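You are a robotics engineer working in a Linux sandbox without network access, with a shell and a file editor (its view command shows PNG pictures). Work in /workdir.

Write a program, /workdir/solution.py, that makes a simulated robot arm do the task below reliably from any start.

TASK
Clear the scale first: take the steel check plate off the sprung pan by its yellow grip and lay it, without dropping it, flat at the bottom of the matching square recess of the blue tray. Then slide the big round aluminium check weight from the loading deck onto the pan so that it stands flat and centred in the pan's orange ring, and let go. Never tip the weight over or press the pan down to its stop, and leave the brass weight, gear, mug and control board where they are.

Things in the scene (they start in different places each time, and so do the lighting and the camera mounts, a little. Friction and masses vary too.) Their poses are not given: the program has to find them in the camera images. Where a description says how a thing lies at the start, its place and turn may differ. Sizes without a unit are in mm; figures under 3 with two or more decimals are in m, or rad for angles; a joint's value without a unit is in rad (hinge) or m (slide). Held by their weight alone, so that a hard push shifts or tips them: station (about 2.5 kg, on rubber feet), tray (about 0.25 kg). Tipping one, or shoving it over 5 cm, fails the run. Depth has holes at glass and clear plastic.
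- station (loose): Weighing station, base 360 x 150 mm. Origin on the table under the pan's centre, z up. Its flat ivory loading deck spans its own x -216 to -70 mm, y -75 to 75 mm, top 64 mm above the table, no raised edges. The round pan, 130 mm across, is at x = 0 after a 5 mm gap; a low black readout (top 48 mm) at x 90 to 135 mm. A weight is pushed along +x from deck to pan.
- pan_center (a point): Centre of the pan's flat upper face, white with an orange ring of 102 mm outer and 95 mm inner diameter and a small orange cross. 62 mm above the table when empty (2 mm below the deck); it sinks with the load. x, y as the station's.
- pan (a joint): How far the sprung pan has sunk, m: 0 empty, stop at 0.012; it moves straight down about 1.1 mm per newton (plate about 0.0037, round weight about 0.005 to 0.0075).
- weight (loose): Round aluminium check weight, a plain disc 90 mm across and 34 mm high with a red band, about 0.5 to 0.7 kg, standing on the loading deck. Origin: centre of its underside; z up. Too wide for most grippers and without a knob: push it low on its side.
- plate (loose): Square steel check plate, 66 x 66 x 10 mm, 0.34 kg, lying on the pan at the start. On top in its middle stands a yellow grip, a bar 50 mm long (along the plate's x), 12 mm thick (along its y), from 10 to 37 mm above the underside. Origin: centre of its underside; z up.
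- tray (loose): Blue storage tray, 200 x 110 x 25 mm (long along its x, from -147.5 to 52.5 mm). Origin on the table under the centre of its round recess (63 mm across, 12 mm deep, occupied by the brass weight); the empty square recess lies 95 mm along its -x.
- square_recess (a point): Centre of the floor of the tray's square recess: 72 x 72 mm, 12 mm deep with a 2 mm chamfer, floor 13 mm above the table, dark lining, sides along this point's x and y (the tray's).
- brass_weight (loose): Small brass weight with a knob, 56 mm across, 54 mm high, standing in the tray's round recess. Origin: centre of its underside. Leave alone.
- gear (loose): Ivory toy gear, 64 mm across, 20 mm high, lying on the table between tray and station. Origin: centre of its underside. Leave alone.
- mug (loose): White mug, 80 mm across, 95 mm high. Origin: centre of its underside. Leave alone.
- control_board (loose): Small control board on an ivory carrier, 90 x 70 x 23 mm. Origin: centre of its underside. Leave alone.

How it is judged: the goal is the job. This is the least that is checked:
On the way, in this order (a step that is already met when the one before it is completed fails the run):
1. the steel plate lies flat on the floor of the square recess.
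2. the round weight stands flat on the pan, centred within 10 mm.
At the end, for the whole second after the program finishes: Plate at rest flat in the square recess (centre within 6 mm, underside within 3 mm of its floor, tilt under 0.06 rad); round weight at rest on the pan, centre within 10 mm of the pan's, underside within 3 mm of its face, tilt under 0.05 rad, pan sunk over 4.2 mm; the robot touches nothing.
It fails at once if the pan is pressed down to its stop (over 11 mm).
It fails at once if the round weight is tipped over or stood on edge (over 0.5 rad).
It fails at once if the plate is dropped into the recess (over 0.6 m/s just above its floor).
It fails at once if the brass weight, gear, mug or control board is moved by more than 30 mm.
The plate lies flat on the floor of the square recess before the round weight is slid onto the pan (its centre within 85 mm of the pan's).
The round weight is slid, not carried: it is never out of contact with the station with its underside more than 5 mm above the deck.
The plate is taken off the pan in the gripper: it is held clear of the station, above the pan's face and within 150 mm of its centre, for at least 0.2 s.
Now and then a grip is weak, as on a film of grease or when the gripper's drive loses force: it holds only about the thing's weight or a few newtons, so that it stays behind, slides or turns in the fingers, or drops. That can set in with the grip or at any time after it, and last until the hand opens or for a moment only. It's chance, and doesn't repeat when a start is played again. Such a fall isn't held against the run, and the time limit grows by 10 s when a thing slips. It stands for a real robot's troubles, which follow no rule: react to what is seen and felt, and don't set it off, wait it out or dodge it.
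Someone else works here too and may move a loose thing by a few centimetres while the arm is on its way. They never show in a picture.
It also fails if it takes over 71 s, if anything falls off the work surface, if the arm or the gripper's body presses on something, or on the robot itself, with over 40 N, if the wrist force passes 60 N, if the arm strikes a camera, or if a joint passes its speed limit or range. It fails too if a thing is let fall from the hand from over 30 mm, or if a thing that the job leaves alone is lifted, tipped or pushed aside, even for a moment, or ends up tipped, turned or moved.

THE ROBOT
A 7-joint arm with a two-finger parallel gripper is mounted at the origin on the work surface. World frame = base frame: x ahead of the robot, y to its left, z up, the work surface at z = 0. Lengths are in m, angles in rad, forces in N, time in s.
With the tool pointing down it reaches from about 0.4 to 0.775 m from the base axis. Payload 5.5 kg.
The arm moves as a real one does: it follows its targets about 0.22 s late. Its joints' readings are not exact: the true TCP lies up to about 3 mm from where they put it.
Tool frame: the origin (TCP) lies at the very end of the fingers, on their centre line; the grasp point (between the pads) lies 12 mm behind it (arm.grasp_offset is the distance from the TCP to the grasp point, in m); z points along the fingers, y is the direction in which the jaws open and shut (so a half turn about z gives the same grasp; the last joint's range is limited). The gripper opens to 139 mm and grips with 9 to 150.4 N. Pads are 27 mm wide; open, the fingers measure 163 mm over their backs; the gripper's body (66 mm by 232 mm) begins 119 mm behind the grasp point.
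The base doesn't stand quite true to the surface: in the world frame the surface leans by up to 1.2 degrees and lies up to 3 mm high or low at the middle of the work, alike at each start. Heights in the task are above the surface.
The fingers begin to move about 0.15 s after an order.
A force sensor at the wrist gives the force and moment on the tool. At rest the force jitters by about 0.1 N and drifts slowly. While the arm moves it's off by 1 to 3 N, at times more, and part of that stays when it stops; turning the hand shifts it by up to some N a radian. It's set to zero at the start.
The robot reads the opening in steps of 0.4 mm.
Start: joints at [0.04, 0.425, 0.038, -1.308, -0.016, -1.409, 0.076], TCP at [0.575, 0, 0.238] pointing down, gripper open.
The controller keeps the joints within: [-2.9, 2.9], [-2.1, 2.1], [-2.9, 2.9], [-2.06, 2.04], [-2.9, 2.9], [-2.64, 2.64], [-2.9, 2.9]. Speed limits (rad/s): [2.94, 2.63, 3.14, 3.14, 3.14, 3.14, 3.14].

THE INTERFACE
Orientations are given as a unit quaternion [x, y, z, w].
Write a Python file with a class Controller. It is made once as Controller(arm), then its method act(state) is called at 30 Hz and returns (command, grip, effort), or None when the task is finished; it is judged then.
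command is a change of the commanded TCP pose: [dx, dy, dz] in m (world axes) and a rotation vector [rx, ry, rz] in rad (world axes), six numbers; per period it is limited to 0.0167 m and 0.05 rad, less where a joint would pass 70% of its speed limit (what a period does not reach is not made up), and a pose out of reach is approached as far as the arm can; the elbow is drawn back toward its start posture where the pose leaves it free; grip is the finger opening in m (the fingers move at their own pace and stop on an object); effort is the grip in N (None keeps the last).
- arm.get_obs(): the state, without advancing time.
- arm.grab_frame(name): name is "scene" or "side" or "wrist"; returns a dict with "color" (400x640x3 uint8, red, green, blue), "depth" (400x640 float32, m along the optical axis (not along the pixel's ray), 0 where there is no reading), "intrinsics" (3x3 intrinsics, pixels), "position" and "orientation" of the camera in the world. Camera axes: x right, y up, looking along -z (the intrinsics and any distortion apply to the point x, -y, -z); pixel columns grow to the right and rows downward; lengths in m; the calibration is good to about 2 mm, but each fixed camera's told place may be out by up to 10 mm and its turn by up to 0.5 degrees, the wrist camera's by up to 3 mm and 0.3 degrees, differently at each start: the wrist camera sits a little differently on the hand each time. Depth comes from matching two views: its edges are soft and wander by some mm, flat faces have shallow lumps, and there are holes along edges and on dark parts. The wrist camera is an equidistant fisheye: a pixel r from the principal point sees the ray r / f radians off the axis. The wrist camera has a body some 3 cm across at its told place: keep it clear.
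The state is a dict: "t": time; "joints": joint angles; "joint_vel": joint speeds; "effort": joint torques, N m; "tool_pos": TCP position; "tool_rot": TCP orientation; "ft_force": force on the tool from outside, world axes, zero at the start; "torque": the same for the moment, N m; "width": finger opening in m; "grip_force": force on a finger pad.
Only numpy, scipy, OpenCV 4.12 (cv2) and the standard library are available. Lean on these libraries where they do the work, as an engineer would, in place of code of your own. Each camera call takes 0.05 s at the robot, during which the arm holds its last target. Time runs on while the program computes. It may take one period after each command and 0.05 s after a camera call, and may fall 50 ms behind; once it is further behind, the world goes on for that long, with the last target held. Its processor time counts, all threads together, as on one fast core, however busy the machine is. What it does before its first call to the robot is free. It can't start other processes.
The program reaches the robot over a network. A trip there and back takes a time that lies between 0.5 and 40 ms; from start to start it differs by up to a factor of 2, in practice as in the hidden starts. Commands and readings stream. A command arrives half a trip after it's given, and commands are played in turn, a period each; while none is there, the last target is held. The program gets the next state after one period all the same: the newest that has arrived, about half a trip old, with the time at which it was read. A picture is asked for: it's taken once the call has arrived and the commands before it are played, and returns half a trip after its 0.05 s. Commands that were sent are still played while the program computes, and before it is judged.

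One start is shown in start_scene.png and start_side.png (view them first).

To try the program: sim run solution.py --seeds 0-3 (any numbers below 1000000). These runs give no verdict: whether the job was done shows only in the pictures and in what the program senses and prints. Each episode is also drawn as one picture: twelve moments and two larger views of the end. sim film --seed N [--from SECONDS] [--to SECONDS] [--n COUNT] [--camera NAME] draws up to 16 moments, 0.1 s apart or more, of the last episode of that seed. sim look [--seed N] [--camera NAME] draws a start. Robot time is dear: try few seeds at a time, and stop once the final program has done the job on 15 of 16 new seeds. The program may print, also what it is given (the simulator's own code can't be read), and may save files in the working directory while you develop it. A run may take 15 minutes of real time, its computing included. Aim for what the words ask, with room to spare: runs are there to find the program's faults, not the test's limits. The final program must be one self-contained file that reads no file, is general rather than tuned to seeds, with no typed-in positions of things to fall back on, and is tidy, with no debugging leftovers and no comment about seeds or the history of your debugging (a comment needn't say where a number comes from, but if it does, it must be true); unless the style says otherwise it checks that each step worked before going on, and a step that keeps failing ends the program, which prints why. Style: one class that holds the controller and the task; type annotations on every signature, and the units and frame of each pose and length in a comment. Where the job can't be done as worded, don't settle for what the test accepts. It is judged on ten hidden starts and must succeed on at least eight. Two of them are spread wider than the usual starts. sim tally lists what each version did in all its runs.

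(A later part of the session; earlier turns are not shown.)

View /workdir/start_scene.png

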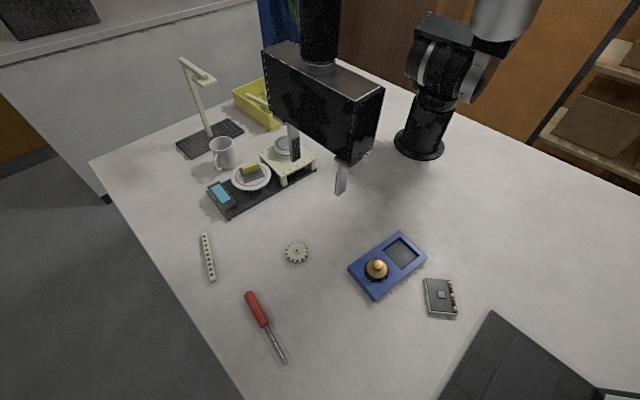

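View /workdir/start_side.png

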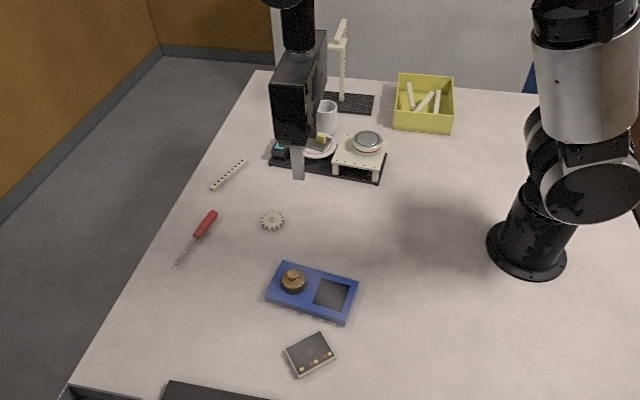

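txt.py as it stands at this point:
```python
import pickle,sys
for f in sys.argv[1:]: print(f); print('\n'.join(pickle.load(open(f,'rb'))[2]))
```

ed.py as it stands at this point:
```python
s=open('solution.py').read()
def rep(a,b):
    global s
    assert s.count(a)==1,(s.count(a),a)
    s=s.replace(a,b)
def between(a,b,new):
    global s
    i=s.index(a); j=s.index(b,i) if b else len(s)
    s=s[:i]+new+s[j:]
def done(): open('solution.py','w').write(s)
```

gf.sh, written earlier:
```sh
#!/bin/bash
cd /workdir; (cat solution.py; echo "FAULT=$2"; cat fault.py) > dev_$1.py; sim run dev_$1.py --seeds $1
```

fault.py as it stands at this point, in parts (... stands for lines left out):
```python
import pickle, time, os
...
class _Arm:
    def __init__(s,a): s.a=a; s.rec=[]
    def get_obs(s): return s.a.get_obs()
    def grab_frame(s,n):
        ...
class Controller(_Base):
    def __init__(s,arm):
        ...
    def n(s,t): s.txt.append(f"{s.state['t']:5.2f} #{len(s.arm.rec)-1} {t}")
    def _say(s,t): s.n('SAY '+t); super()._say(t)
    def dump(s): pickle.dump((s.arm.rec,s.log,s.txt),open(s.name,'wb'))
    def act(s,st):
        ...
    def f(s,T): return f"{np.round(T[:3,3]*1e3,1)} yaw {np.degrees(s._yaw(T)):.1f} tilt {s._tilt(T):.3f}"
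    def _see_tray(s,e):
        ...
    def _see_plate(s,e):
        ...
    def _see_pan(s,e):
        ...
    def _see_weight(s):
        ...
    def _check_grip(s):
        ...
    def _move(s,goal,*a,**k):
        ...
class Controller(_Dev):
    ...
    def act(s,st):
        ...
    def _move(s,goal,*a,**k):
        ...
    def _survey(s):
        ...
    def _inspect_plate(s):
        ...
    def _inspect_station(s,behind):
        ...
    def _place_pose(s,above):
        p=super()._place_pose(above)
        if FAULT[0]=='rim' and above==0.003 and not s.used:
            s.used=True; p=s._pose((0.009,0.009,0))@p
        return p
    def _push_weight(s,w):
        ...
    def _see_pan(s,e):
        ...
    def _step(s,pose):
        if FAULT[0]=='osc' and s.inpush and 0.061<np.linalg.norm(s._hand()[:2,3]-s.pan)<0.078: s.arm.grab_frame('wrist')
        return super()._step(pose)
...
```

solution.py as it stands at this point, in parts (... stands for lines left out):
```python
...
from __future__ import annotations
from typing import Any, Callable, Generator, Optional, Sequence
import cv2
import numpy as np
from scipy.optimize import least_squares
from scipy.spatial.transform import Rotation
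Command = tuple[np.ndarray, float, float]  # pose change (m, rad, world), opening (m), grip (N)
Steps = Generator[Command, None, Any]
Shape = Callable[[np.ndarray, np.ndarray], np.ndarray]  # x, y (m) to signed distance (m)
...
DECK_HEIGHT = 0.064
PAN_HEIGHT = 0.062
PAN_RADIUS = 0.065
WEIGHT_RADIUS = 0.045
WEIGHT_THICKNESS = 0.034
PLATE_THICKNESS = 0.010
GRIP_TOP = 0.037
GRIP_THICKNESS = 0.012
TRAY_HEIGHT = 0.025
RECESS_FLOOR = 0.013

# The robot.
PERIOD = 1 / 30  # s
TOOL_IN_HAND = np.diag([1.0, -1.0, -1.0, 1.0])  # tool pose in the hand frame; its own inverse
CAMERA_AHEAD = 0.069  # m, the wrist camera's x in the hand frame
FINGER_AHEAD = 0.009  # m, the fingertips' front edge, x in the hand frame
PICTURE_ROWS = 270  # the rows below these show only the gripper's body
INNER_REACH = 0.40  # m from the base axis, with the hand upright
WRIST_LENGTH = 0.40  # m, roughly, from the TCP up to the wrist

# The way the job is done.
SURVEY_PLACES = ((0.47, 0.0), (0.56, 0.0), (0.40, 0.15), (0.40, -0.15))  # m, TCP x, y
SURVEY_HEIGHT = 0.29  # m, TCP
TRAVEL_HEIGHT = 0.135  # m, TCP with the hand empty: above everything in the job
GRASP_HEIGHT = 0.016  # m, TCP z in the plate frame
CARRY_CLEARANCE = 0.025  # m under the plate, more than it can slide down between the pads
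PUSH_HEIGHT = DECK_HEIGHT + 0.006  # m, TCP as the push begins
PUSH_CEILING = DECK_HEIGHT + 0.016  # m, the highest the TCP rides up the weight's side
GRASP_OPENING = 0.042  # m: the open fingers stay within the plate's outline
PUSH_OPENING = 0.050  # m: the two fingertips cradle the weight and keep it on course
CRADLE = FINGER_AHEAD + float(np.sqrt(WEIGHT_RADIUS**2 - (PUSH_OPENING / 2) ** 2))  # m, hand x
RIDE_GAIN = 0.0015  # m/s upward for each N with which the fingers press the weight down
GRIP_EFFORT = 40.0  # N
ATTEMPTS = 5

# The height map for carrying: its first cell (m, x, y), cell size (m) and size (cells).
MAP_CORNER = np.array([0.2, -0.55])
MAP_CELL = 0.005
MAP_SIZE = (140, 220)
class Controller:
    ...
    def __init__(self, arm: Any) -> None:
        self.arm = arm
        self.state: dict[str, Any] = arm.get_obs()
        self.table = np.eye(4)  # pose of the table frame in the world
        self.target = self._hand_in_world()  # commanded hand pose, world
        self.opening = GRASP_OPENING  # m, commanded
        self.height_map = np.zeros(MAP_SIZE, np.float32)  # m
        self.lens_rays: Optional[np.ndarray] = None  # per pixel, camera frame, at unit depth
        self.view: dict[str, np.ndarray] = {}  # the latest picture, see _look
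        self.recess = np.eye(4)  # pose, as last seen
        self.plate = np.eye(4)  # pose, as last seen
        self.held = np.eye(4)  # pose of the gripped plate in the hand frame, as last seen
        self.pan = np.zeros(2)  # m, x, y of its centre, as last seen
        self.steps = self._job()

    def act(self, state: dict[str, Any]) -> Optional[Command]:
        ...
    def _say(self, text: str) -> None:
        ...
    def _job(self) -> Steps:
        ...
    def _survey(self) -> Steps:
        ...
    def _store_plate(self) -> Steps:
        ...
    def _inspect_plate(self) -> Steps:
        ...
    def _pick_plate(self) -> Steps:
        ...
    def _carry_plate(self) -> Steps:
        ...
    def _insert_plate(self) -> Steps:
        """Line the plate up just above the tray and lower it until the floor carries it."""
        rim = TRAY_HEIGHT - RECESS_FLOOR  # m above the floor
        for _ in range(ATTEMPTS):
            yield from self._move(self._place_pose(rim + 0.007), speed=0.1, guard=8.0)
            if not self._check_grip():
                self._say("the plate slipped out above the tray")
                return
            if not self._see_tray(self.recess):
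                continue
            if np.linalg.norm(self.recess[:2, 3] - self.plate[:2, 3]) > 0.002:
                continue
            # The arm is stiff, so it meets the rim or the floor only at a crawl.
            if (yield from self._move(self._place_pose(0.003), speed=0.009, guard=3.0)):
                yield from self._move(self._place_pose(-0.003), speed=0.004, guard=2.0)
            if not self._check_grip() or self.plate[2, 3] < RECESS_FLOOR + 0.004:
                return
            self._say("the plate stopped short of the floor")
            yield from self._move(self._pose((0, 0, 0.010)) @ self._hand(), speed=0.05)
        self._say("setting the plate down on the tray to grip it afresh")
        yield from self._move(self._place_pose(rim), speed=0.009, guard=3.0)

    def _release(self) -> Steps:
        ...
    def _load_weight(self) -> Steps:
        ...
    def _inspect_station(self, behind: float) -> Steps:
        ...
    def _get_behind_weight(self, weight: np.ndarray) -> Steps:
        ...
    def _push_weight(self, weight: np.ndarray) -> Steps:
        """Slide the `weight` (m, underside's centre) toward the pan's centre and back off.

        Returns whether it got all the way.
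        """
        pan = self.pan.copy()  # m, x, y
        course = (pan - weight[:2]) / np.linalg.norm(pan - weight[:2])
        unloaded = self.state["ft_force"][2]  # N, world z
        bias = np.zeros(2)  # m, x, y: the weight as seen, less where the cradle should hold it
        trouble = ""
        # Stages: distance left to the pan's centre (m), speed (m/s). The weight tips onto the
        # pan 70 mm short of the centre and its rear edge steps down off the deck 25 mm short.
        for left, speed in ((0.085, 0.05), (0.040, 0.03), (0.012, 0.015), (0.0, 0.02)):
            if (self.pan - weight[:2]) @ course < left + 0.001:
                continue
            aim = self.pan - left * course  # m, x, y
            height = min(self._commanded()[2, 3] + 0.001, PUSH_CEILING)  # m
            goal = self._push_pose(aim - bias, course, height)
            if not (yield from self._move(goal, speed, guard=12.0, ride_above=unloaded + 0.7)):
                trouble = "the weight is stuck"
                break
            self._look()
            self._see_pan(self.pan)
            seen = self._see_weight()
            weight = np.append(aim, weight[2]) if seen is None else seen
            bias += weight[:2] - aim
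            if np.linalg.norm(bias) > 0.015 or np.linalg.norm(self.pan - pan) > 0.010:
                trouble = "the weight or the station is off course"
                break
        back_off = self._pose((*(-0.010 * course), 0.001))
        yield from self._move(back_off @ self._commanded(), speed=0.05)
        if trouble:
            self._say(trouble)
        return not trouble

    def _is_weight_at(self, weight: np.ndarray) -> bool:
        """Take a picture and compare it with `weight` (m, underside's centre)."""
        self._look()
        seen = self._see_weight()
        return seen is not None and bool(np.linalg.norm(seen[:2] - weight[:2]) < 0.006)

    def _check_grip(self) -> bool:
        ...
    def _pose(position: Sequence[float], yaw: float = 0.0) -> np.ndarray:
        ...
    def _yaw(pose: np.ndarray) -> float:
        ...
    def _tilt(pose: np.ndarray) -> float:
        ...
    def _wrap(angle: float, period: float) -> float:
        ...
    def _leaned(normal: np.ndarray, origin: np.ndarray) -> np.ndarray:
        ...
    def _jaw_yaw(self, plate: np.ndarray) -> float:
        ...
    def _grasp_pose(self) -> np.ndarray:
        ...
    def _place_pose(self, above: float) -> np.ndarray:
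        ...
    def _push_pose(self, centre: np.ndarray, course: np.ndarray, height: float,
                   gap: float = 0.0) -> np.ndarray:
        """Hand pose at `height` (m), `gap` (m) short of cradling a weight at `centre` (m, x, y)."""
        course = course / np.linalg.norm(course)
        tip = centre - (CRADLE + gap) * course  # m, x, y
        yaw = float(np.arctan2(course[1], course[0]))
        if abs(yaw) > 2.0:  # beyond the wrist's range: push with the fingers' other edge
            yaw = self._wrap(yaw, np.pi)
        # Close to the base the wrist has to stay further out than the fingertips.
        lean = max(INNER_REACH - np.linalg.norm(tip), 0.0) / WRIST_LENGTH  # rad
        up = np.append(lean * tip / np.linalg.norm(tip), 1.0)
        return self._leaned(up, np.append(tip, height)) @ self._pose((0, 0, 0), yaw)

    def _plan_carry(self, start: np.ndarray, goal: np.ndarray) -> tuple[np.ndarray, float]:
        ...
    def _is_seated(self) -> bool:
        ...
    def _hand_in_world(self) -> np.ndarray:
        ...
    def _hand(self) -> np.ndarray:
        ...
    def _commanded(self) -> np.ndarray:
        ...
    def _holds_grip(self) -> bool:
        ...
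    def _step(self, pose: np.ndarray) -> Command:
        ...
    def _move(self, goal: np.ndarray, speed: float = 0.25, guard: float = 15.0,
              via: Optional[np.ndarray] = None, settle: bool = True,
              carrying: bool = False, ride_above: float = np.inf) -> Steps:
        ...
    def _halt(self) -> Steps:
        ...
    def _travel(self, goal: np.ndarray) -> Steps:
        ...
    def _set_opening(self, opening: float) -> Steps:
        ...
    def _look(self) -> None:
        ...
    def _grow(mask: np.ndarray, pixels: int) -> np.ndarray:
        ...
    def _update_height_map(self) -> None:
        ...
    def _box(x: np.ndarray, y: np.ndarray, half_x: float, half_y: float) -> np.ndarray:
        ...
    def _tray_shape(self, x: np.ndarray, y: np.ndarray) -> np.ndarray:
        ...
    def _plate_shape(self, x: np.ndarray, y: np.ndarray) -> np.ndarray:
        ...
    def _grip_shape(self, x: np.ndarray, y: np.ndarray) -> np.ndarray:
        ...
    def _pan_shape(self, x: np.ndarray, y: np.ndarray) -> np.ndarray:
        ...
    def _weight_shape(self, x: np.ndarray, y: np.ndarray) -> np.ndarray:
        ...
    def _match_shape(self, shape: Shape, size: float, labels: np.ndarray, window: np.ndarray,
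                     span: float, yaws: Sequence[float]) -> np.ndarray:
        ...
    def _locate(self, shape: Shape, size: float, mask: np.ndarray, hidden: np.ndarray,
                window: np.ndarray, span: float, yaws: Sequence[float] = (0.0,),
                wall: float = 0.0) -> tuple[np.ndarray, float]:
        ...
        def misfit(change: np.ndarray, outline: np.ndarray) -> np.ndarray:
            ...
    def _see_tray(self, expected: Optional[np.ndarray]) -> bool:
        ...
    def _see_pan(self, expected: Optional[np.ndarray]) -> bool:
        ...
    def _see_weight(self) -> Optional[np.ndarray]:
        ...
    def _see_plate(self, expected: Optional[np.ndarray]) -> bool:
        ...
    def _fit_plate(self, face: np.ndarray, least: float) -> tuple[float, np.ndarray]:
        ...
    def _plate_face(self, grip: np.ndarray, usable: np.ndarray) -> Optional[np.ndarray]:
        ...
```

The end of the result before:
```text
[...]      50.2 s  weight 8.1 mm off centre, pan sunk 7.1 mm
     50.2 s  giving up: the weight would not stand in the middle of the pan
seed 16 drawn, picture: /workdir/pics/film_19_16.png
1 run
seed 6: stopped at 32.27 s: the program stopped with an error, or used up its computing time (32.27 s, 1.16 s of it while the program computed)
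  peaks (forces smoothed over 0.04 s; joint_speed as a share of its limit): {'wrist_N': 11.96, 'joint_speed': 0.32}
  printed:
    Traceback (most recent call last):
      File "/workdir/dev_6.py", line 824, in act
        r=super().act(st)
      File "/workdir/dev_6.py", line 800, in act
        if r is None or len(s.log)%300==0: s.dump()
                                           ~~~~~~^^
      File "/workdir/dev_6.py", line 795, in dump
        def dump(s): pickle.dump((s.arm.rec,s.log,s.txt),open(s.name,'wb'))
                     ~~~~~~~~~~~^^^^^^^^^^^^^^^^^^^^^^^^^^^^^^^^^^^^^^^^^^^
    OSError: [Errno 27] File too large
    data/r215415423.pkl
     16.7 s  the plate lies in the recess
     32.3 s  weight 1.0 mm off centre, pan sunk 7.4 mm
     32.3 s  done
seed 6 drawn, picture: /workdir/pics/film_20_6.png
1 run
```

```bash
cd /workdir; python3 txt.py data/r215225080.pkl | grep -E "move|SAY" | tail -32; python3 - <<'E'
from ed import *
rep('''        """Take a picture and compare it with `weight` (m, underside's centre)."""
''','''        """Take a picture and compare it with `weight` (m, underside's centre)."""
        if (np.linalg.inv(self._hand()) @ np.append(weight, 1.0))[0] < 0:
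            return True  # pushing back toward the robot, the gripper's body hides the weight
''')
done()
s=open('fault.py').read()
s=s.replace("s.arm.grab_frame('wrist')\n","""
            s._look(); s.arm.rec.pop(); P=s.view['points']; r=np.hypot(P[...,0]-s.pan[0],P[...,1]-s.pan[1])
            m=(r<0.058)&(P[...,0]-s.pan[0]>0.035)&(P[...,2]<0.07)&(P[...,2]>0.04); print('%.2f %.1f'%(s.state['t'],1e3*np.median(P[...,2][m])),end=' | ')
""")
open('fault.py','w').write(s)
E
mv data/r* old/; ./gf.sh 16 "('rim',)"; ./gf.sh 6 "('osc',)"
```

```text
10.00 #6   move True 1.08s to [569.3  76.5  74.5] yaw 37.0 tilt 0.000 err [0.1 0.1 0.7] dF 1.5
11.38 #8   move True 0.77s to [569.3  76.5  88.6] yaw 37.0 tilt 0.000 err [ 0.1  0.  -0.7] dF 4.5
11.68 #9   move True 0.25s to [569.3  76.6 103.6] yaw 37.0 tilt 0.000 err [ -0.7  -0.1 -13.3] dF 1.0
13.92 #9   move True 2.23s to [ 555.  -220.1  103.6] yaw 6.1 tilt 0.000 err [ 0.5  0.4 -0.3] dF 3.2
14.12 #10   move True 0.13s to [ 555.3 -219.5  103.4] yaw 6.1 tilt 0.003 err [-0.3 -0.2  0.3] dF 0.4
14.95 #10   move True 0.83s to [ 529.2 -194.1  103.4] yaw -5.4 tilt 0.003 err [ 0.2 -0.7 -0.2] dF 2.7
16.27 #11   move True 1.26s to [ 529.3 -193.2   48.1] yaw -5.2 tilt 0.005 err [ 0.1 -0.2  0.7] dF 2.7
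18.45 #12   move True 2.12s to [ 530.7 -193.7   32. ] yaw -5.5 tilt 0.004 err [-0.1 -0.1  0.6] dF 1.1
19.78 #12   move False 1.33s to [ 530.7 -193.7   26. ] yaw -5.5 tilt 0.004 err [ 0.2 -0.3  2.9] dF 18.3
20.73 #13   move True 0.33s to [ 530.5 -193.8   58.4] yaw -5.5 tilt 0.006 err [ -0.7   0.1 -18.6] dF 1.6
21.19 #13   move True 0.47s to [ 530.5 -193.8  135. ] yaw -5.5 tilt 0.006 err [  0.5  -0.1 -33.5] dF 2.3
21.96 #13   move True 0.77s to [ 496.6 -190.8  135. ] yaw -5.5 tilt 0.000 err [ 0.1  0.  -1. ] dF 3.8
22.02 #14 SAY the plate lies in the recess
24.11 #14   move True 2.08s to [436.8  55.6 180. ] yaw 0.0 tilt 0.000 err [-0.1 -0.8 -0.1] dF 4.1
25.23 #15   move True 1.07s to [422.9 175.2 135. ] yaw -34.6 tilt 0.105 err [  1.9 -16.1   5.8] dF 1.9
26.00 #15   move True 0.77s to [422.9 175.2 108. ] yaw -34.6 tilt 0.105 err [ 0.3 -0.2  0.8] dF 3.2
26.06 #16 SAY the weight has been moved
26.24 #16   move True 0.18s to [423.1 175.4 135. ] yaw -34.6 tilt 0.108 err [ -0.5  -0.4 -25.5] dF 1.1
27.68 #16   move True 1.43s to [407.7  76.  180. ] yaw 0.0 tilt 0.000 err [0.2 0.4 0.2] dF 4.8
27.73 #17 SAY weight 124.6 mm off centre, pan sunk -2.0 mm
28.59 #17   move True 0.86s to [395.9 142.7 135. ] yaw -21.9 tilt 0.195 err [  2.6 -13.7   7.6] dF 3.1
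29.26 #17   move True 0.67s to [395.9 142.7 108. ] yaw -21.9 tilt 0.195 err [ 0.4 -0.1  1.4] dF 3.0
30.55 #18   move True 1.23s to [395.9 142.7  70. ] yaw -21.9 tilt 0.195 err [ 0.  -0.1  0.7] dF 1.1
32.20 #19   move True 1.59s to [445.8 123.2  71.1] yaw -21.5 tilt 0.093 err [-0.9  0.1  0. ] dF 3.9
34.14 #20   move True 1.88s to [486.2 105.   71.7] yaw -21.3 tilt 0.007 err [-0.7  0.1  0.3] dF 3.2
36.37 #21   move True 2.17s to [512.8  96.   72.8] yaw -21.3 tilt 0.000 err [-0.6  0.1  0.5] dF 4.6
37.34 #22   move True 0.92s to [523.4  92.1  74.1] yaw -21.3 tilt 0.000 err [-0.7  0.  -0.2] dF 1.4
38.12 #23   move True 0.72s to [514.1  95.8  75.1] yaw -21.3 tilt 0.000 err [ 0.7 -0.3  0.3] dF 2.6
38.45 #23   move True 0.33s to [514.1  95.8 135. ] yaw -21.3 tilt 0.000 err [ -1.1  -0.4 -37.7] dF 3.4
39.72 #23   move True 1.27s to [499.3  76.8 180. ] yaw 0.0 tilt 0.000 err [ 0.  -0.1 -0.7] dF 4.0
39.77 #24 SAY weight 1.0 mm off centre, pan sunk 6.1 mm
39.77 #24 SAY done
seed 16: ran (49.5 s, 1.47 s of it while the program computed)
  peaks (forces smoothed over 0.04 s; joint_speed as a share of its limit): {'wrist_N': 6.62, 'joint_speed': 0.2}
  printed:
    data/r215519639.pkl
     14.1 s  the plate stopped short of the floor
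     20.9 s  the plate lies in the recess
     35.5 s  weight 8.4 mm off centre, pan sunk 7.2 mm
     42.3 s  weight 6.4 mm off centre, pan sunk 7.2 mm
     48.1 s  weight 1.3 mm off centre, pan sunk 7.2 mm
     48.1 s  done
seed 16 drawn, picture: /workdir/pics/film_21_16.png
1 run
seed 6: ran (33.76 s, 1.28 s of it while the program computed)
  peaks (forces smoothed over 0.04 s; joint_speed as a share of its limit): {'wrist_N': 11.89, 'joint_speed': 0.32}
  printed:
    data/r215595048.pkl
     16.6 s  the plate lies in the recess
    26.61 58.8 | 26.69 58.8 | 26.77 58.8 | 26.87 58.7 | 26.95 58.7 | 27.03 58.7 | 27.12 58.7 | 27.21 58.7 | 27.29 58.7 | 27.38 58.7 | 27.47 55.7 | 27.55 55.8 | 27.63 55.8 | 27.73 55.8 | 27.81 55.8 | 27.89 55.8 | 27.98 55.8 | 28.07 55.8 | 28.15 55.8 | 28.24 55.9 | 28.32 55.8 | 28.41 55.8 | 28.49 55.9 | 28.58 55.8 | 28.67 55.9 | 28.75 55.9 | 28.84 55.9 | 28.93 55.9 | 29.01 56.0 | 29.10 56.0 | 29.18 55.9 |  32.4 s  weight 0.8 mm off centre, pan sunk 7.4 mm
     32.4 s  done
seed 6 drawn, picture: /workdir/pics/film_22_6.png
1 run
```

```bash
cd /workdir; python3 txt.py data/r215519639.pkl | tail -34; python3 txt.py data/r215595048.pkl old/r2147* | grep -E "weight \[|move" | grep -B1 -E "weight \[.* 5[4-8]\.?[0-9 ]?\]" | head -30
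```

```text
33.60 #18 weight [ 611.6 -294.    56.8]
34.32 #18   move True 0.72s to [ 556.1 -294.1   75.5] yaw 0.3 tilt 0.001 err [ 0.7 -0.   0.3] dF 2.4
34.65 #18   move True 0.33s to [ 556.1 -294.1  135. ] yaw 0.3 tilt 0.001 err [ -0.9   0.1 -35.7] dF 3.7
35.45 #18   move True 0.80s to [ 542.3 -294.2  180. ] yaw 0.0 tilt 0.000 err [-0.1  0.2 -1.8] dF 4.2
35.51 #19 pan True [ 603.1 -295. ]
35.51 #19 weight [ 611.4 -293.9   55.6]
35.51 #19 SAY weight 8.4 mm off centre, pan sunk 7.2 mm
36.39 #19   move True 0.88s to [ 671.3 -285.8  135. ] yaw 7.7 tilt 0.000 err [-22.3  -1.6   5.6] dF 2.5
37.02 #19   move True 0.63s to [ 671.3 -285.8  108. ] yaw 7.7 tilt 0.000 err [ 0.1 -0.3  1.9] dF 3.1
38.23 #19   move True 1.20s to [ 671.3 -285.8   70. ] yaw 7.7 tilt 0.000 err [ 0.  -0.1  0.7] dF 1.5
39.66 #19   move True 1.43s to [ 649.1 -288.8   71. ] yaw 7.7 tilt 0.000 err [ 0.7 -0.1  0.2] dF 1.9
39.71 #20 pan False [ 603.1 -295. ]
39.71 #20 weight None
40.41 #20   move True 0.70s to [ 659.1 -287.4   72.1] yaw 7.7 tilt 0.001 err [-0.5 -0.3 -0.2] dF 2.1
40.81 #20   move True 0.40s to [ 659.1 -287.4  135. ] yaw 7.7 tilt 0.001 err [  0.4   1.2 -31.6] dF 3.3
42.24 #20   move True 1.43s to [ 533.1 -295.   180. ] yaw 0.0 tilt 0.000 err [ 0.2  0.1 -0.7] dF 2.7
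42.30 #21 pan True [ 602.9 -295. ]
42.30 #21 weight [ 596.5 -295.8   55.6]
42.30 #21 SAY weight 6.4 mm off centre, pan sunk 7.2 mm
42.62 #21   move True 0.32s to [ 536.6 -303.7  135. ] yaw 7.5 tilt 0.000 err [-1.   5.1 33.3] dF 2.5
43.32 #21   move True 0.70s to [ 536.6 -303.7  108. ] yaw 7.5 tilt 0.000 err [ 0.3 -0.7  1.5] dF 5.1
43.37 #22 weight [ 596.8 -296.6   55.6]
44.57 #22   move True 1.20s to [ 536.6 -303.7   70. ] yaw 7.5 tilt 0.000 err [ 0.  -0.1  0.7] dF 1.2
44.62 #23 weight [ 597.  -296.8   55.7]
45.98 #23   move True 1.37s to [ 556.9 -301.    71.2] yaw 7.5 tilt 0.000 err [-0.6 -0.1 -0.2] dF 1.5
46.04 #24 pan True [ 604.  -295.6]
46.04 #24 weight [ 602.5 -295.2   55.7]
46.77 #24   move True 0.73s to [ 547.  -302.3   72.1] yaw 7.5 tilt 0.000 err [0.7 0.1 0.3] dF 2.6
47.17 #24   move True 0.40s to [ 547.  -302.3  135. ] yaw 7.5 tilt 0.000 err [ -0.2  -0.4 -30.9] dF 2.2
48.03 #24   move True 0.87s to [ 534.  -295.6  180. ] yaw 0.0 tilt 0.000 err [-0.3 -0.2 -1.3] dF 2.8
48.08 #25 pan True [ 603.  -295.1]
48.08 #25 weight [ 601.8 -294.5   55.6]
48.08 #25 SAY weight 1.3 mm off centre, pan sunk 7.2 mm
48.08 #25 SAY done
29.35 #14   move True 3.65s to [508.2 236.   74.6] yaw -4.5 tilt 0.000 err [-0.6 -0.  -0.2] dF 1.5
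29.40 #15 weight [554.9 231.2  56.3]
30.38 #15   move True 0.98s to [519.6 235.1  75.5] yaw -4.5 tilt 0.000 err [-0.6 -0.2 -0.2] dF 0.8
30.43 #16 weight [566.3 230.   57.1]
--
32.32 #16   move True 0.83s to [497.9 230.  180. ] yaw 0.0 tilt 0.000 err [-0.2 -0.2 -1.6] dF 3.5
32.38 #17 weight [566.  229.4  55.6]
--
32.07 #14   move True 2.17s to [505.4 169.9  73.4] yaw 7.8 tilt 0.000 err [-0.5 -0.2 -0.1] dF 1.6
32.12 #15 weight [551.8 176.6  57.7]
33.12 #15   move True 1.00s to [516.6 171.5  74.3] yaw 7.8 tilt 0.000 err [-0.5 -0.2 -0.2] dF 0.9
33.17 #16 weight [562.7 178.2  58.3]
--
35.46 #16   move True 1.20s to [493.6 178.3 180. ] yaw 0.0 tilt 0.000 err [0.1 0.1 0. ] dF 3.2
35.52 #17 weight [562.6 178.2  57.2]
--
31.67 #14   move True 2.07s to [ 495.7 -229.3   73.8] yaw 9.8 tilt 0.000 err [-0.6 -0.1 -0.1] dF 2.0
31.72 #15 weight [ 543.1 -222.7   56.9]
32.62 #15   move True 0.90s to [ 507.1 -227.5   74.9] yaw 9.8 tilt 0.000 err [-0.7 -0.2 -0.2] dF 1.0
32.67 #16 weight [ 554.1 -220.8   57.8]
--
35.07 #16   move True 1.40s to [ 484.9 -220.7  180. ] yaw 0.0 tilt 0.000 err [ 0.6 -0.2  0.3] dF 3.1
35.12 #17 weight [ 554.2 -220.4   56.2]
--
33.12 #14   move True 2.10s to [560.2  95.2  73.8] yaw -18.4 tilt 0.000 err [-0.6  0.  -0.1] dF 1.3
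33.17 #15 weight [604.5  82.1  56.4]
34.17 #15   move True 1.01s to [571.6  90.9  74.7] yaw -18.4 tilt 0.000 err [-0.6  0.  -0.2] dF 1.2
34.23 #16 weight [615.9  77.8  57.2]
--
37.04 #16   move True 1.73s to [546.6  77.6 180. ] yaw 0.0 tilt 0.000 err [ 0.1 -0.1  0.4] dF 2.7
```

```bash
cd /workdir; python3 - <<'E'
from ed import *
rep("FINGER_AHEAD = 0.009  # m, the fingertips' front edge, x in the hand frame","PAD_AHEAD = 0.0135  # m, the pads' front edge, x in the hand frame")
rep("CRADLE = FINGER_AHEAD","CRADLE = PAD_AHEAD")
rep("        self.steps = self._job()","        self.cradle_offset = np.zeros(3)  # m, hand frame: a cradled weight as seen, less CRADLE\n        self.steps = self._job()")
rep("        bias = np.zeros(2)  # m, x, y: the weight as seen, less where the cradle should hold it\n","")
rep("self._push_pose(aim - bias, course, height)","self._push_pose(aim, course, height)")
rep('''            bias += weight[:2] - aim
            if np.linalg.norm(bias) > 0.015 or np.linalg.norm(self.pan - pan) > 0.010:
                trouble = "the weight or the station is off course"
                break
''','''            miss = weight[:2] - aim  # m, x, y
            if np.linalg.norm(miss) > 0.015 or np.linalg.norm(self.pan - pan) > 0.010:
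                trouble = "the weight or the station is off course"
                break
            self.cradle_offset[:2] += miss @ goal[:2, :2]
''')
rep("        return self._leaned(up, np.append(tip, height)) @ self._pose((0, 0, 0), yaw)","        pose = self._leaned(up, np.append(tip, height)) @ self._pose((0, 0, 0), yaw)\n        return pose @ self._pose(-self.cradle_offset)")
rep("gap=0.014","gap=0.011")
rep("self._place_pose(0.003), speed=0.009","self._place_pose(0.002), speed=0.009")
rep("self._place_pose(-0.003), speed=0.004","self._place_pose(-0.003), speed=0.003")
done()
E
sed -i 's/above==0.003/above==0.002/' fault.py; cat solution.py; awk 'length>100{print FILENAME": "FNR}' solution.py
```

```text
"""Move the check plate from the scale to the tray, then slide the round weight onto the pan.

Lengths are in m, angles in rad, forces in N, times in s. A pose is a 4x4 matrix. Frames:
  world  the robot's base frame.
  table  the world frame leaned and raised onto the work surface, fitted anew in each picture.
         Poses, points and heights are in this frame unless their comment names another.
  hand   at the TCP; z up along the fingers, y along the jaws' travel, x toward the camera.
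  plate  at the centre of the plate's underside; z up, x along the grip.
  recess at the centre of the square recess's floor; z up, x toward the brass weight.
"""
from __future__ import annotations

from typing import Any, Callable, Generator, Optional, Sequence

import cv2
import numpy as np
from scipy.optimize import least_squares
from scipy.spatial.transform import Rotation

Command = tuple[np.ndarray, float, float]  # pose change (m, rad, world), opening (m), grip (N)
Steps = Generator[Command, None, Any]
Shape = Callable[[np.ndarray, np.ndarray], np.ndarray]  # x, y (m) to signed distance (m)

# The things (m; heights above the table, or above the thing's underside for its own parts).
DECK_HEIGHT = 0.064
PAN_HEIGHT = 0.062
PAN_RADIUS = 0.065
WEIGHT_RADIUS = 0.045
WEIGHT_THICKNESS = 0.034
PLATE_THICKNESS = 0.010
GRIP_TOP = 0.037
GRIP_THICKNESS = 0.012
TRAY_HEIGHT = 0.025
RECESS_FLOOR = 0.013

# The robot.
PERIOD = 1 / 30  # s
TOOL_IN_HAND = np.diag([1.0, -1.0, -1.0, 1.0])  # tool pose in the hand frame; its own inverse
CAMERA_AHEAD = 0.069  # m, the wrist camera's x in the hand frame
PAD_AHEAD = 0.0135  # m, the pads' front edge, x in the hand frame
PICTURE_ROWS = 270  # the rows below these show only the gripper's body
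INNER_REACH = 0.40  # m from the base axis, with the hand upright
WRIST_LENGTH = 0.40  # m, roughly, from the TCP up to the wrist

# The way the job is done.
SURVEY_PLACES = ((0.47, 0.0), (0.56, 0.0), (0.40, 0.15), (0.40, -0.15))  # m, TCP x, y
SURVEY_HEIGHT = 0.29  # m, TCP
TRAVEL_HEIGHT = 0.135  # m, TCP with the hand empty: above everything in the job
GRASP_HEIGHT = 0.016  # m, TCP z in the plate frame
CARRY_CLEARANCE = 0.025  # m under the plate, more than it can slide down between the pads
PUSH_HEIGHT = DECK_HEIGHT + 0.006  # m, TCP as the push begins
PUSH_CEILING = DECK_HEIGHT + 0.016  # m, the highest the TCP rides up the weight's side
GRASP_OPENING = 0.042  # m: the open fingers stay within the plate's outline
PUSH_OPENING = 0.050  # m: the two fingertips cradle the weight and keep it on course
CRADLE = PAD_AHEAD + float(np.sqrt(WEIGHT_RADIUS**2 - (PUSH_OPENING / 2) ** 2))  # m, hand x
RIDE_GAIN = 0.0015  # m/s upward for each N with which the fingers press the weight down
GRIP_EFFORT = 40.0  # N
ATTEMPTS = 5

# The height map for carrying: its first cell (m, x, y), cell size (m) and size (cells).
MAP_CORNER = np.array([0.2, -0.55])
MAP_CELL = 0.005
MAP_SIZE = (140, 220)


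class Controller:
    """Runs the job as a generator that yields one command each period."""

    def __init__(self, arm: Any) -> None:
        self.arm = arm
        self.state: dict[str, Any] = arm.get_obs()
        self.table = np.eye(4)  # pose of the table frame in the world
        self.target = self._hand_in_world()  # commanded hand pose, world
        self.opening = GRASP_OPENING  # m, commanded
        self.height_map = np.zeros(MAP_SIZE, np.float32)  # m
        self.lens_rays: Optional[np.ndarray] = None  # per pixel, camera frame, at unit depth
        self.view: dict[str, np.ndarray] = {}  # the latest picture, see _look
        self.recess = np.eye(4)  # pose, as last seen
        self.plate = np.eye(4)  # pose, as last seen
        self.held = np.eye(4)  # pose of the gripped plate in the hand frame, as last seen
        self.pan = np.zeros(2)  # m, x, y of its centre, as last seen
        self.cradle_offset = np.zeros(3)  # m, hand frame: a cradled weight as seen, less CRADLE
        self.steps = self._job()

    def act(self, state: dict[str, Any]) -> Optional[Command]:
        self.state = state
        try:
            return next(self.steps, None)
        except RuntimeError as reason:
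            self._say(f"giving up: {reason}")
            return None

    def _say(self, text: str) -> None:
        print(f"{self.state['t']:5.1f} s  {text}")

    # ------------------------------------------------------------------ the job

    def _job(self) -> Steps:
        yield from self._survey()
        yield from self._store_plate()
        yield from self._load_weight()
        self._say("done")

    def _survey(self) -> Steps:
        """Look from high up until the tray, the pan and the plate have all been seen."""
        missing = {"tray": self._see_tray, "pan": self._see_pan, "plate": self._see_plate}
        for x, y in SURVEY_PLACES:
            yield from self._travel(self._pose((x, y, SURVEY_HEIGHT)))
            self._look()
            self._update_height_map()
            missing = {name: see for name, see in missing.items() if not see(None)}
            if not missing:
                return
        raise RuntimeError(f"cannot find the {' or the '.join(missing)} the right way up")

    def _store_plate(self) -> Steps:
        """Pick the plate up from wherever it lies until it is seen flat in the recess."""
        yield from self._inspect_plate()
        for _ in range(ATTEMPTS):
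            if (yield from self._pick_plate()) and (yield from self._carry_plate()):
                yield from self._insert_plate()
            yield from self._release()
            yield from self._inspect_plate()
            if self._see_tray(self.recess) and self._is_seated():
                self._say("the plate lies in the recess")
                return
        raise RuntimeError("the plate would not go into the recess")

    def _inspect_plate(self) -> Steps:
        """Find the plate and end with a close look at it."""
        for _ in range(ATTEMPTS):
            spot = self._pose((*self.plate[:2, 3], TRAVEL_HEIGHT), self._jaw_yaw(self.plate))
            yield from self._travel(spot @ self._pose((-CAMERA_AHEAD / 2, 0, 0)))
            self._look()
            self._update_height_map()
            if not (self._see_plate(None) or self._see_plate(self.plate)):
                yield from self._survey()
            elif np.linalg.norm(self.plate[:2, 3] - spot[:2, 3]) < 0.02:
                return
        raise RuntimeError("cannot get a close look at the plate")

    def _pick_plate(self) -> Steps:
        """Grip the plate and lift it clear. Returns whether it came along firmly."""
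        # Stages: height (m) of the hand above the grasp, speed (m/s), force guard (N).
        for above, speed, guard in ((0.030, 0.2, 15.0), (0.0, 0.05, 4.0)):
            aimed = self.plate  # pose
            goal = self._grasp_pose() @ self._pose((0, 0, above))
            if not (yield from self._move(goal, speed, guard)):
                self._say("the fingers met something on the way down to the grip")
                return False
            self._look()
            if not self._see_plate(aimed) or np.linalg.norm((self.plate - aimed)[:3, 3]) > 0.006:
                self._say("the plate has been moved")
                return False
        self.held = np.linalg.inv(self._hand()) @ self.plate
        yield from self._set_opening(0.0)
        if not self._check_grip():
            self._say("the fingers did not close on the grip")
            return False
        gripped, support = self.held, self.plate[2, 3]  # support: m, height of what it lies on
        yield from self._move(self._pose((0, 0, 0.014)) @ self._hand(), speed=0.05)
        if not self._check_grip():
            self._say("the plate slipped out as it was lifted")
            return False
        slip = np.linalg.inv(gripped) @ self.held
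        if np.linalg.norm(slip[:3, 3]) > 0.004 or self._tilt(slip) > 0.12:
            self._say("the plate slid in the fingers as it was lifted")
            drop = max(self.plate[2, 3] - support - 0.002, 0.0)  # m
            yield from self._move(self._pose((0, 0, -drop)) @ self._hand(), 0.015, guard=3.0)
            return False
        return True

    def _carry_plate(self) -> Steps:
        """Bring the plate over the recess. Returns whether it is still in the hand."""
        for _ in range(ATTEMPTS):
            start = self._hand()
            via, height = self._plan_carry(start[:2, 3], self.recess[:2, 3])
            goal = self._place_pose(height - RECESS_FLOOR)
            rise = max(goal[2, 3] - start[2, 3], 0.0)  # m
            if (yield from self._move(self._pose((0, 0, rise)) @ start, 0.12, settle=rise > 0.03)):
                yield from self._move(goal, via=via, carrying=True)
            if not self._check_grip():
                self._say("the plate slipped out on the way")
                return False
            if not (self._see_tray(self.recess) or self._see_tray(None)):
                raise RuntimeError("the tray is no longer in sight")
            if np.linalg.norm(self.recess[:2, 3] - self.plate[:2, 3]) < 0.01:
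                return True
        raise RuntimeError("cannot bring the plate over the recess")

    def _insert_plate(self) -> Steps:
        """Line the plate up just above the tray and lower it until the floor carries it."""
        rim = TRAY_HEIGHT - RECESS_FLOOR  # m above the floor
        for _ in range(ATTEMPTS):
            yield from self._move(self._place_pose(rim + 0.007), speed=0.1, guard=8.0)
            if not self._check_grip():
                self._say("the plate slipped out above the tray")
                return
            if not self._see_tray(self.recess):
                continue
            if np.linalg.norm(self.recess[:2, 3] - self.plate[:2, 3]) > 0.002:
                continue
            # The arm is stiff, so it meets the rim or the floor only at a crawl.
            if (yield from self._move(self._place_pose(0.002), speed=0.009, guard=3.0)):
                yield from self._move(self._place_pose(-0.003), speed=0.003, guard=2.0)
            if not self._check_grip() or self.plate[2, 3] < RECESS_FLOOR + 0.004:
                return
            self._say("the plate stopped short of the floor")
            yield from self._move(self._pose((0, 0, 0.010)) @ self._hand(), speed=0.05)
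        self._say("setting the plate down on the tray to grip it afresh")
        yield from self._move(self._place_pose(rim), speed=0.009, guard=3.0)

    def _release(self) -> Steps:
        """Open the fingers and draw them out along their length."""
        self.plate[:2, 3] = self._hand()[:2, 3]  # held or fallen, it is about here
        yield from self._set_opening(GRASP_OPENING)
        yield from self._move(self._hand() @ self._pose((0, 0, 0.030)), 0.15, settle=False)

    def _load_weight(self) -> Steps:
        """Push the weight toward the pan's centre until it is seen standing there."""
        self.opening = PUSH_OPENING
        weight = yield from self._inspect_station(behind=0.16)
        empty_pan = weight[2] - (DECK_HEIGHT - PAN_HEIGHT)  # m, its height by this camera's depth
        for _ in range(ATTEMPTS):
            arrived = ((yield from self._get_behind_weight(weight))
                       and (yield from self._push_weight(weight)))
            weight = yield from self._inspect_station(behind=0.07 if arrived else 0.16)
            error = float(np.linalg.norm(weight[:2] - self.pan))  # m
            sunk = empty_pan - weight[2]  # m
            self._say(f"weight {error * 1e3:.1f} mm off centre, pan sunk {sunk * 1e3:.1f} mm")
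            if error < 0.004 and sunk > 0.003:
                return
        raise RuntimeError("the weight would not stand in the middle of the pan")

    def _inspect_station(self, behind: float) -> Steps:
        """See pan and weight in one picture, first with the TCP `behind` (m) the pan.

        Returns the centre of the weight's underside (m).
        """
        for back, height in ((behind, 0.18), (0.16, 0.28), (0.06, 0.28)):  # m
            yield from self._travel(self._pose((self.pan[0] - back, self.pan[1], height)))
            self._look()
            found = self._see_pan(self.pan) or self._see_pan(None)
            weight = self._see_weight() if found else None
            if weight is not None:
                return weight
        raise RuntimeError("cannot find the pan and the weight")

    def _get_behind_weight(self, weight: np.ndarray) -> Steps:
        """Come down behind the `weight` (m, underside's centre). Returns whether it stayed put."""
        start = self._push_pose(weight[:2], self.pan - weight[:2], PUSH_HEIGHT, gap=0.011)
        yield from self._travel(self._pose((0, 0, WEIGHT_THICKNESS + 0.004)) @ start)
        if self._is_weight_at(weight):
            if not (yield from self._move(start, speed=0.05, guard=4.0)):
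                self._say("the fingers met something on the way down behind the weight")
                return False
            if self._is_weight_at(weight):
                return True
        self._say("the weight has been moved")
        return False

    def _push_weight(self, weight: np.ndarray) -> Steps:
        """Slide the `weight` (m, underside's centre) toward the pan's centre and back off.

        Returns whether it got all the way.
        """
        pan = self.pan.copy()  # m, x, y
        course = (pan - weight[:2]) / np.linalg.norm(pan - weight[:2])
        unloaded = self.state["ft_force"][2]  # N, world z
        trouble = ""
        # Stages: distance left to the pan's centre (m), speed (m/s). The weight tips onto the
        # pan 70 mm short of the centre and its rear edge steps down off the deck 25 mm short.
        for left, speed in ((0.085, 0.05), (0.040, 0.03), (0.012, 0.015), (0.0, 0.02)):
            if (self.pan - weight[:2]) @ course < left + 0.001:
                continue
            aim = self.pan - left * course  # m, x, y
            height = min(self._commanded()[2, 3] + 0.001, PUSH_CEILING)  # m
            goal = self._push_pose(aim, course, height)
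            if not (yield from self._move(goal, speed, guard=12.0, ride_above=unloaded + 0.7)):
                trouble = "the weight is stuck"
                break
            self._look()
            self._see_pan(self.pan)
            seen = self._see_weight()
            weight = np.append(aim, weight[2]) if seen is None else seen
            miss = weight[:2] - aim  # m, x, y
            if np.linalg.norm(miss) > 0.015 or np.linalg.norm(self.pan - pan) > 0.010:
                trouble = "the weight or the station is off course"
                break
            self.cradle_offset[:2] += miss @ goal[:2, :2]
        back_off = self._pose((*(-0.010 * course), 0.001))
        yield from self._move(back_off @ self._commanded(), speed=0.05)
        if trouble:
            self._say(trouble)
        return not trouble

    def _is_weight_at(self, weight: np.ndarray) -> bool:
        """Take a picture and compare it with `weight` (m, underside's centre)."""
< truncated lines 299-528 >
...    x, y, z = cv2.split(cv2.transform(local, (np.linalg.inv(self._hand_in_world()) @ camera)[:3]))
        outward = np.abs(y) - self.state["width"] / 2  # m, beyond the pads' faces
        fingers = (np.abs(x) < 0.016) & (z > -0.002) & (outward < 0.04)
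        fingers &= outward > (0.002 if self._holds_grip() else -0.003)
        hidden = self._grow(fingers | (z > 0.07) & (known > 0.2) & (depth < 0.19), 3) | (known < 0.2)

        sparse = cv2.transform(local[::6, ::6], (np.linalg.inv(self.table) @ camera)[:3])
        terms = np.dstack([sparse[..., :2], np.ones(sparse.shape[:2])])
        plane = np.zeros(3)
        for band in (0.012, 0.006, 0.003, 0.002):  # m
            on_table = np.abs(terms @ plane - sparse[..., 2]) < band
            plane = np.linalg.lstsq(terms[on_table], sparse[..., 2][on_table], rcond=None)[0]
        self.table = self.table @ self._leaned(np.array([-plane[0], -plane[1], 1.0]),
                                               np.array([0.0, 0.0, plane[2]]))

        camera = np.linalg.inv(self.table) @ camera
        colour = frame["color"][:PICTURE_ROWS].astype(np.float32)
        self.view = {
            "camera": camera,
            "lens": lens,
            "rays": cv2.transform(self.lens_rays, camera[:3, :3]),
            "points": cv2.transform(local, camera[:3]),
            "hidden": hidden,
            "colour": colour / np.median(colour[::6, ::6][on_table], axis=0),
        }

    @staticmethod
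    def _grow(mask: np.ndarray, pixels: int) -> np.ndarray:
        return cv2.dilate(mask.astype(np.uint8), np.ones((2 * pixels + 1,) * 2, np.uint8)) > 0

    def _update_height_map(self) -> None:
        points = self.view["points"][::2, ::2][~self._grow(self.view["hidden"], 4)[::2, ::2]]
        cells = np.floor((points[:, :2] - MAP_CORNER) / MAP_CELL).astype(int)
        inside = np.all((cells >= 0) & (cells < MAP_SIZE), axis=1)
        cells = tuple(cells[inside].T)
        self.height_map[cells] = 0.0
        np.maximum.at(self.height_map, cells, points[inside, 2])

    @staticmethod
    def _box(x: np.ndarray, y: np.ndarray, half_x: float, half_y: float) -> np.ndarray:
        return np.maximum(np.abs(x) - half_x, np.abs(y) - half_y)

    def _tray_shape(self, x: np.ndarray, y: np.ndarray) -> np.ndarray:
        """The tray's top face, recess frame; the square's edge is taken halfway up its chamfer."""
        holes = np.minimum(self._box(x, y, 0.037, 0.037), np.hypot(x - 0.095, y) - 0.0325)
        return np.maximum(self._box(x - 0.0475, y, 0.100, 0.055), -holes)

    def _plate_shape(self, x: np.ndarray, y: np.ndarray) -> np.ndarray:
        return self._box(x, y, 0.033, 0.033)

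    def _grip_shape(self, x: np.ndarray, y: np.ndarray) -> np.ndarray:
        return self._box(x, y, 0.025, GRIP_THICKNESS / 2)

    def _pan_shape(self, x: np.ndarray, y: np.ndarray) -> np.ndarray:
        return np.hypot(x, y) - PAN_RADIUS

    def _weight_shape(self, x: np.ndarray, y: np.ndarray) -> np.ndarray:
        return np.hypot(x, y) - WEIGHT_RADIUS

    def _match_shape(self, shape: Shape, size: float, labels: np.ndarray, window: np.ndarray,
                     span: float, yaws: Sequence[float]) -> np.ndarray:
        """Template search for a flat `shape` that reaches up to `size` (m) from its origin.

        `labels` has two values per pixel: whether it is on the thing, and whether it is beside
        it. The search covers `span` (m) about the origin of the pose `window`, in its x-y plane.
        Returns x, y (m) and yaw (rad) in the window's frame.
        """
        cell = size / 25  # m
        reach, half = int(span / cell), 30  # cells
        axis = np.arange(-reach - half, reach + half + 1) * cell
        x, y = np.meshgrid(axis, axis, indexing="ij")
        to_camera = np.linalg.inv(self.view["camera"]) @ window
        right, up, back = cv2.split(cv2.transform(np.dstack([x, y]), to_camera[:3, [0, 1, 3]]))
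        radius = np.maximum(np.hypot(right, up), 1e-9)
        lens = self.view["lens"]
        scale = np.arctan2(radius, -back) / radius
        column, row = lens[0, 2] + lens[0, 0] * scale * right, lens[1, 2] - lens[1, 1] * scale * up
        plan = cv2.remap(labels, column.astype(np.float32), row.astype(np.float32), cv2.INTER_LINEAR)

        x, y = np.mgrid[-half:half + 1, -half:half + 1] * cell
        best = (-np.inf, np.zeros(3))
        for yaw in yaws:
            cos, sin = np.cos(yaw), np.sin(yaw)
            distance = shape(cos * x + sin * y, cos * y - sin * x)
            inside, border = 1.0 * (distance < 0), 1.0 * ((distance > 0) & (distance < 5 * cell))
            template = np.dstack([inside - border, -inside])
            scores = cv2.matchTemplate(plan, template.astype(np.float32), cv2.TM_CCORR)
            _, score, _, (j, i) = cv2.minMaxLoc(scores)
            if score > best[0]:
                best = (score, np.array([(i - reach) * cell, (j - reach) * cell, yaw]))
        return best[1]

    def _locate(self, shape: Shape, size: float, mask: np.ndarray, hidden: np.ndarray,
                window: np.ndarray, span: float, yaws: Sequence[float] = (0.0,),
                wall: float = 0.0) -> tuple[np.ndarray, float]:
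        """Find a top face as in _match_shape, then fit it to the visible outline of `mask`.

        The mask may include the thing's side down to `wall` (m) below the face. Returns the
        face's pose and the length (m) of the outline that agrees with it.
        """
        labels = np.dstack([mask & ~hidden, ~mask & ~hidden]).astype(np.float32)
        guess = self._match_shape(shape, size, labels, window, span, yaws)
        cross = cv2.getStructuringElement(cv2.MORPH_CROSS, (3, 3))
        edge = cv2.morphologyEx(mask.astype(np.uint8), cv2.MORPH_GRADIENT, cross) > 0
        rays = self.view["rays"][edge & ~self._grow(hidden, 1)] @ window[:3, :3]
        eye = (np.linalg.inv(window) @ self.view["camera"])[:3, 3]  # m, window frame
        levels = np.array([0.0, -wall / 2, -wall])[:, None]  # m
        points = eye[:2] + ((levels - eye[2]) / rays[:, 2])[..., None] * rays[:, :2]

        def misfit(change: np.ndarray, outline: np.ndarray) -> np.ndarray:
            """`change` to the guess: x, y (m), yaw (rad) and the mask's bleed (m) past the edge."""
            x, y, yaw = guess + change[:3]
            x, y = outline[..., 0] - x, outline[..., 1] - y
            cos, sin = np.cos(yaw), np.sin(yaw)
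            distances = shape(cos * x + sin * y, cos * y - sin * x).min(axis=0)
            return distances - np.clip(change[3], -0.002, 0.002)

        change, agreeing = np.zeros(4), 0
        near = np.abs(misfit(change, points)) < 0.009
        pixel = abs(eye[2]) / self.view["lens"][0, 0]  # m
        for _ in range(2):
            if np.count_nonzero(near) < 20:
                break
            change = least_squares(misfit, np.zeros(4), args=(points[:, near],), loss="soft_l1",
                                   f_scale=0.001, x_scale=0.003 * np.array([1, 1, 1 / size, 1]),
                                   max_nfev=12, gtol=None).x
            near = np.abs(misfit(change, points)) < 0.002 + pixel
            agreeing = np.count_nonzero(near)
        x, y, yaw = guess + change[:3]
        return window @ self._pose((x, y, 0), yaw), agreeing * pixel / 2  # edge is 2 pixels wide

    def _see_tray(self, expected: Optional[np.ndarray]) -> bool:
        """Update self.recess from the picture; `expected` is its pose, if roughly known."""
        red, _, blue = cv2.split(self.view["colour"])
        height = self.view["points"][..., 2]
        hidden = self.view["hidden"] | self._grow(height > TRAY_HEIGHT + 0.007, 2)
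        face = (blue > 1.5 * red) & (blue - red > 0.12) & (height > 0.018) & ~hidden
        if np.count_nonzero(face) < 500:
            return False
        mask = blue - red > np.median((blue - red)[face]) / 2
        if expected is None:
            centre = np.median(self.view["points"][face], axis=0)
            window, yaws = self._pose((*centre[:2], TRAY_HEIGHT)), np.arange(0, 2 * np.pi, 0.1)
        else:
            window = self._pose((*expected[:2, 3], TRAY_HEIGHT), self._yaw(expected))
            yaws = np.arange(-0.7, 0.71, 0.07)
        top, outline = self._locate(self._tray_shape, 0.13, mask, hidden, window, 0.12, yaws)
        if outline < (0.4 if expected is None else 0.2):
            return False
        self.recess = self._pose((0, 0, RECESS_FLOOR - TRAY_HEIGHT)) @ top
        return True

    def _see_pan(self, expected: Optional[np.ndarray]) -> bool:
        """Update self.pan from the picture; `expected` is its centre (m, x, y), if known."""
        height = self.view["points"][..., 2]
        centre, span = (self.view["camera"][:2, 3], 0.45) if expected is None else (expected, 0.05)
        hidden = self.view["hidden"]
        face, outline = self._locate(self._pan_shape, PAN_RADIUS, height > 0.040, hidden,
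                                     self._pose((*centre, PAN_HEIGHT - 0.004)), span)
        if outline < 0.16:
            return False
        self.pan = face[:2, 3]
        return True

    def _see_weight(self) -> Optional[np.ndarray]:
        """The centre (m) of the round weight's underside, if it is seen near the pan."""
        points, hidden = self.view["points"], self.view["hidden"]
        cut = DECK_HEIGHT + 0.013  # m, a height that the weight's side spans on deck and pan alike
        centre, top, span = self.pan, DECK_HEIGHT + WEIGHT_THICKNESS, 0.22  # m
        for _ in range(2):  # once more with the top's measured height
            face, outline = self._locate(self._weight_shape, WEIGHT_RADIUS, points[..., 2] > cut,
                                         hidden, self._pose((*centre, top)), span, wall=top - cut)
            centre, span = face[:2, 3], 0.01
            middle = np.hypot(points[..., 0] - centre[0], points[..., 1] - centre[1]) < 0.025
            if outline < 0.12 or np.count_nonzero(middle & ~hidden) < 100:
                return None
            top = float(np.median(points[..., 2][middle & ~hidden]))
            if not cut < top < DECK_HEIGHT + WEIGHT_THICKNESS + 0.008:
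                return None
        return np.append(centre, top - WEIGHT_THICKNESS)

    def _see_plate(self, expected: Optional[np.ndarray]) -> bool:
        """Update self.plate from the picture; `expected` is its pose, if known to a few mm."""
        red, green, blue = cv2.split(self.view["colour"])
        points, visible = self.view["points"], ~self.view["hidden"]
        grips = []  # m, for each candidate the points on top of its grip
        if expected is None:
            ridge = cv2.morphologyEx(points[..., 2], cv2.MORPH_TOPHAT, np.ones((31, 31), np.uint8))
            yellow = (blue < 0.88 * green) & (green > 0.7 * red) & (ridge > 0.015) & visible
            _, blobs, stats, _ = cv2.connectedComponentsWithStats(yellow.astype(np.uint8))
            for index in np.flatnonzero(stats[1:, cv2.CC_STAT_AREA] > 40) + 1:
                blob = points[blobs == index]
                if np.percentile(np.linalg.norm(blob - blob.mean(axis=0), axis=1), 90) < 0.045:
                    grips.append(blob[blob[:, 2] > np.percentile(blob[:, 2], 90) - 0.008])
        else:  # under the hand, shadows and reflections make the colour unreliable
            x, y, z = cv2.split(cv2.transform(points, np.linalg.inv(expected)[:3]))
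            column = (self._box(x, y, 0.022, 0.003) < 0) & (z > 0.012) & (z < GRIP_TOP + 0.01)
            grips.append(points[column & visible])
        # The grip's outline that must be seen (m); closed fingers hide most of it.
        least = 0.075 if expected is None else 0.0 if self._holds_grip() else 0.05
        best = (0.01, None)  # agreeing outline (m), pose
        for grip in grips:
            if len(grip) >= 10:
                face = self._plate_face(np.median(grip, axis=0), visible & (blue < 1.5 * red))
                fit = (0.0, None) if face is None else self._fit_plate(face, least)
                if fit[0] > best[0]:
                    best = fit
        if best[1] is None:
            return False
        self.plate = best[1]
        return True

    def _fit_plate(self, face: np.ndarray, least: float) -> tuple[float, np.ndarray]:
        """Agreeing outline (m) and pose of the plate, given a pose on its top `face`.

        The grip's outline, of which at `least` this much (m) must agree, places it; the
        square's outline, where it stands out, refines that.
        """
        hidden = self.view["hidden"]
        above = (self.view["points"] - face[:3, 3]) @ face[:3, 2]  # m, over the face
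        rise = GRIP_TOP - PLATE_THICKNESS  # m
        top, outline = self._locate(self._grip_shape, 0.025, above > rise / 2, hidden,
                                    face @ self._pose((0, 0, rise)), 0.025,
                                    np.arange(0, np.pi, 0.13), wall=rise / 2)
        if outline < least:
            return 0.0, face
        face = top @ self._pose((0, 0, -rise))
        square, edge = self._locate(self._plate_shape, 0.045, above > -0.005, hidden, face,
                                    0.008, (-0.13, 0.0, 0.13), wall=0.005)
        x, y, _ = cv2.split(cv2.transform(self.view["points"], np.linalg.inv(square)[:3]))
        around = above[(np.abs(self._plate_shape(x, y) - 0.010) < 0.005) & ~hidden]  # m
        if edge > 0.1 and np.count_nonzero(around < -0.005) > 0.6 * around.size:
            face, outline = square, outline + edge
        return outline, face @ self._pose((0, 0, -PLATE_THICKNESS))

    def _plate_face(self, grip: np.ndarray, usable: np.ndarray) -> Optional[np.ndarray]:
        """A pose on the plate's top face under `grip` (m, a point on top of the grip), if any."""
        points = self.view["points"][::2, ::2][usable[::2, ::2]] - grip
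        distance = np.linalg.norm(points, axis=1)  # m
        points = points[(distance > 0.025) & (distance < 0.043)]
        if len(points) < 60:
            return None
        corners = points[np.random.default_rng(0).integers(len(points), size=(3, 150))]
        normals = np.cross(corners[1] - corners[0], corners[2] - corners[0])
        normals /= np.maximum(np.linalg.norm(normals, axis=1, keepdims=True), 1e-12)
        offsets = np.sum(normals * corners[0], axis=1)  # m
        fits = np.abs(points @ normals.T - offsets) < 0.0015
        fits &= np.abs(np.abs(offsets) - (GRIP_TOP - PLATE_THICKNESS)) < 0.007
        face = points[fits[:, fits.sum(axis=0).argmax()]]
        if len(face) < max(50, 0.4 * len(points)):
            return None
        middle = face.mean(axis=0)
        normal = np.linalg.svd(face - middle, full_matrices=False)[2][2]
        normal *= np.sign(normal[2])
        if normal[2] > np.cos(0.05):  # level, as far as the depth can tell
            normal = np.array([0.0, 0.0, 1.0])
        return self._leaned(normal, grip + (middle @ normal) * normal)
solution.py: 528
solution.py: 532
solution.py: 605
```

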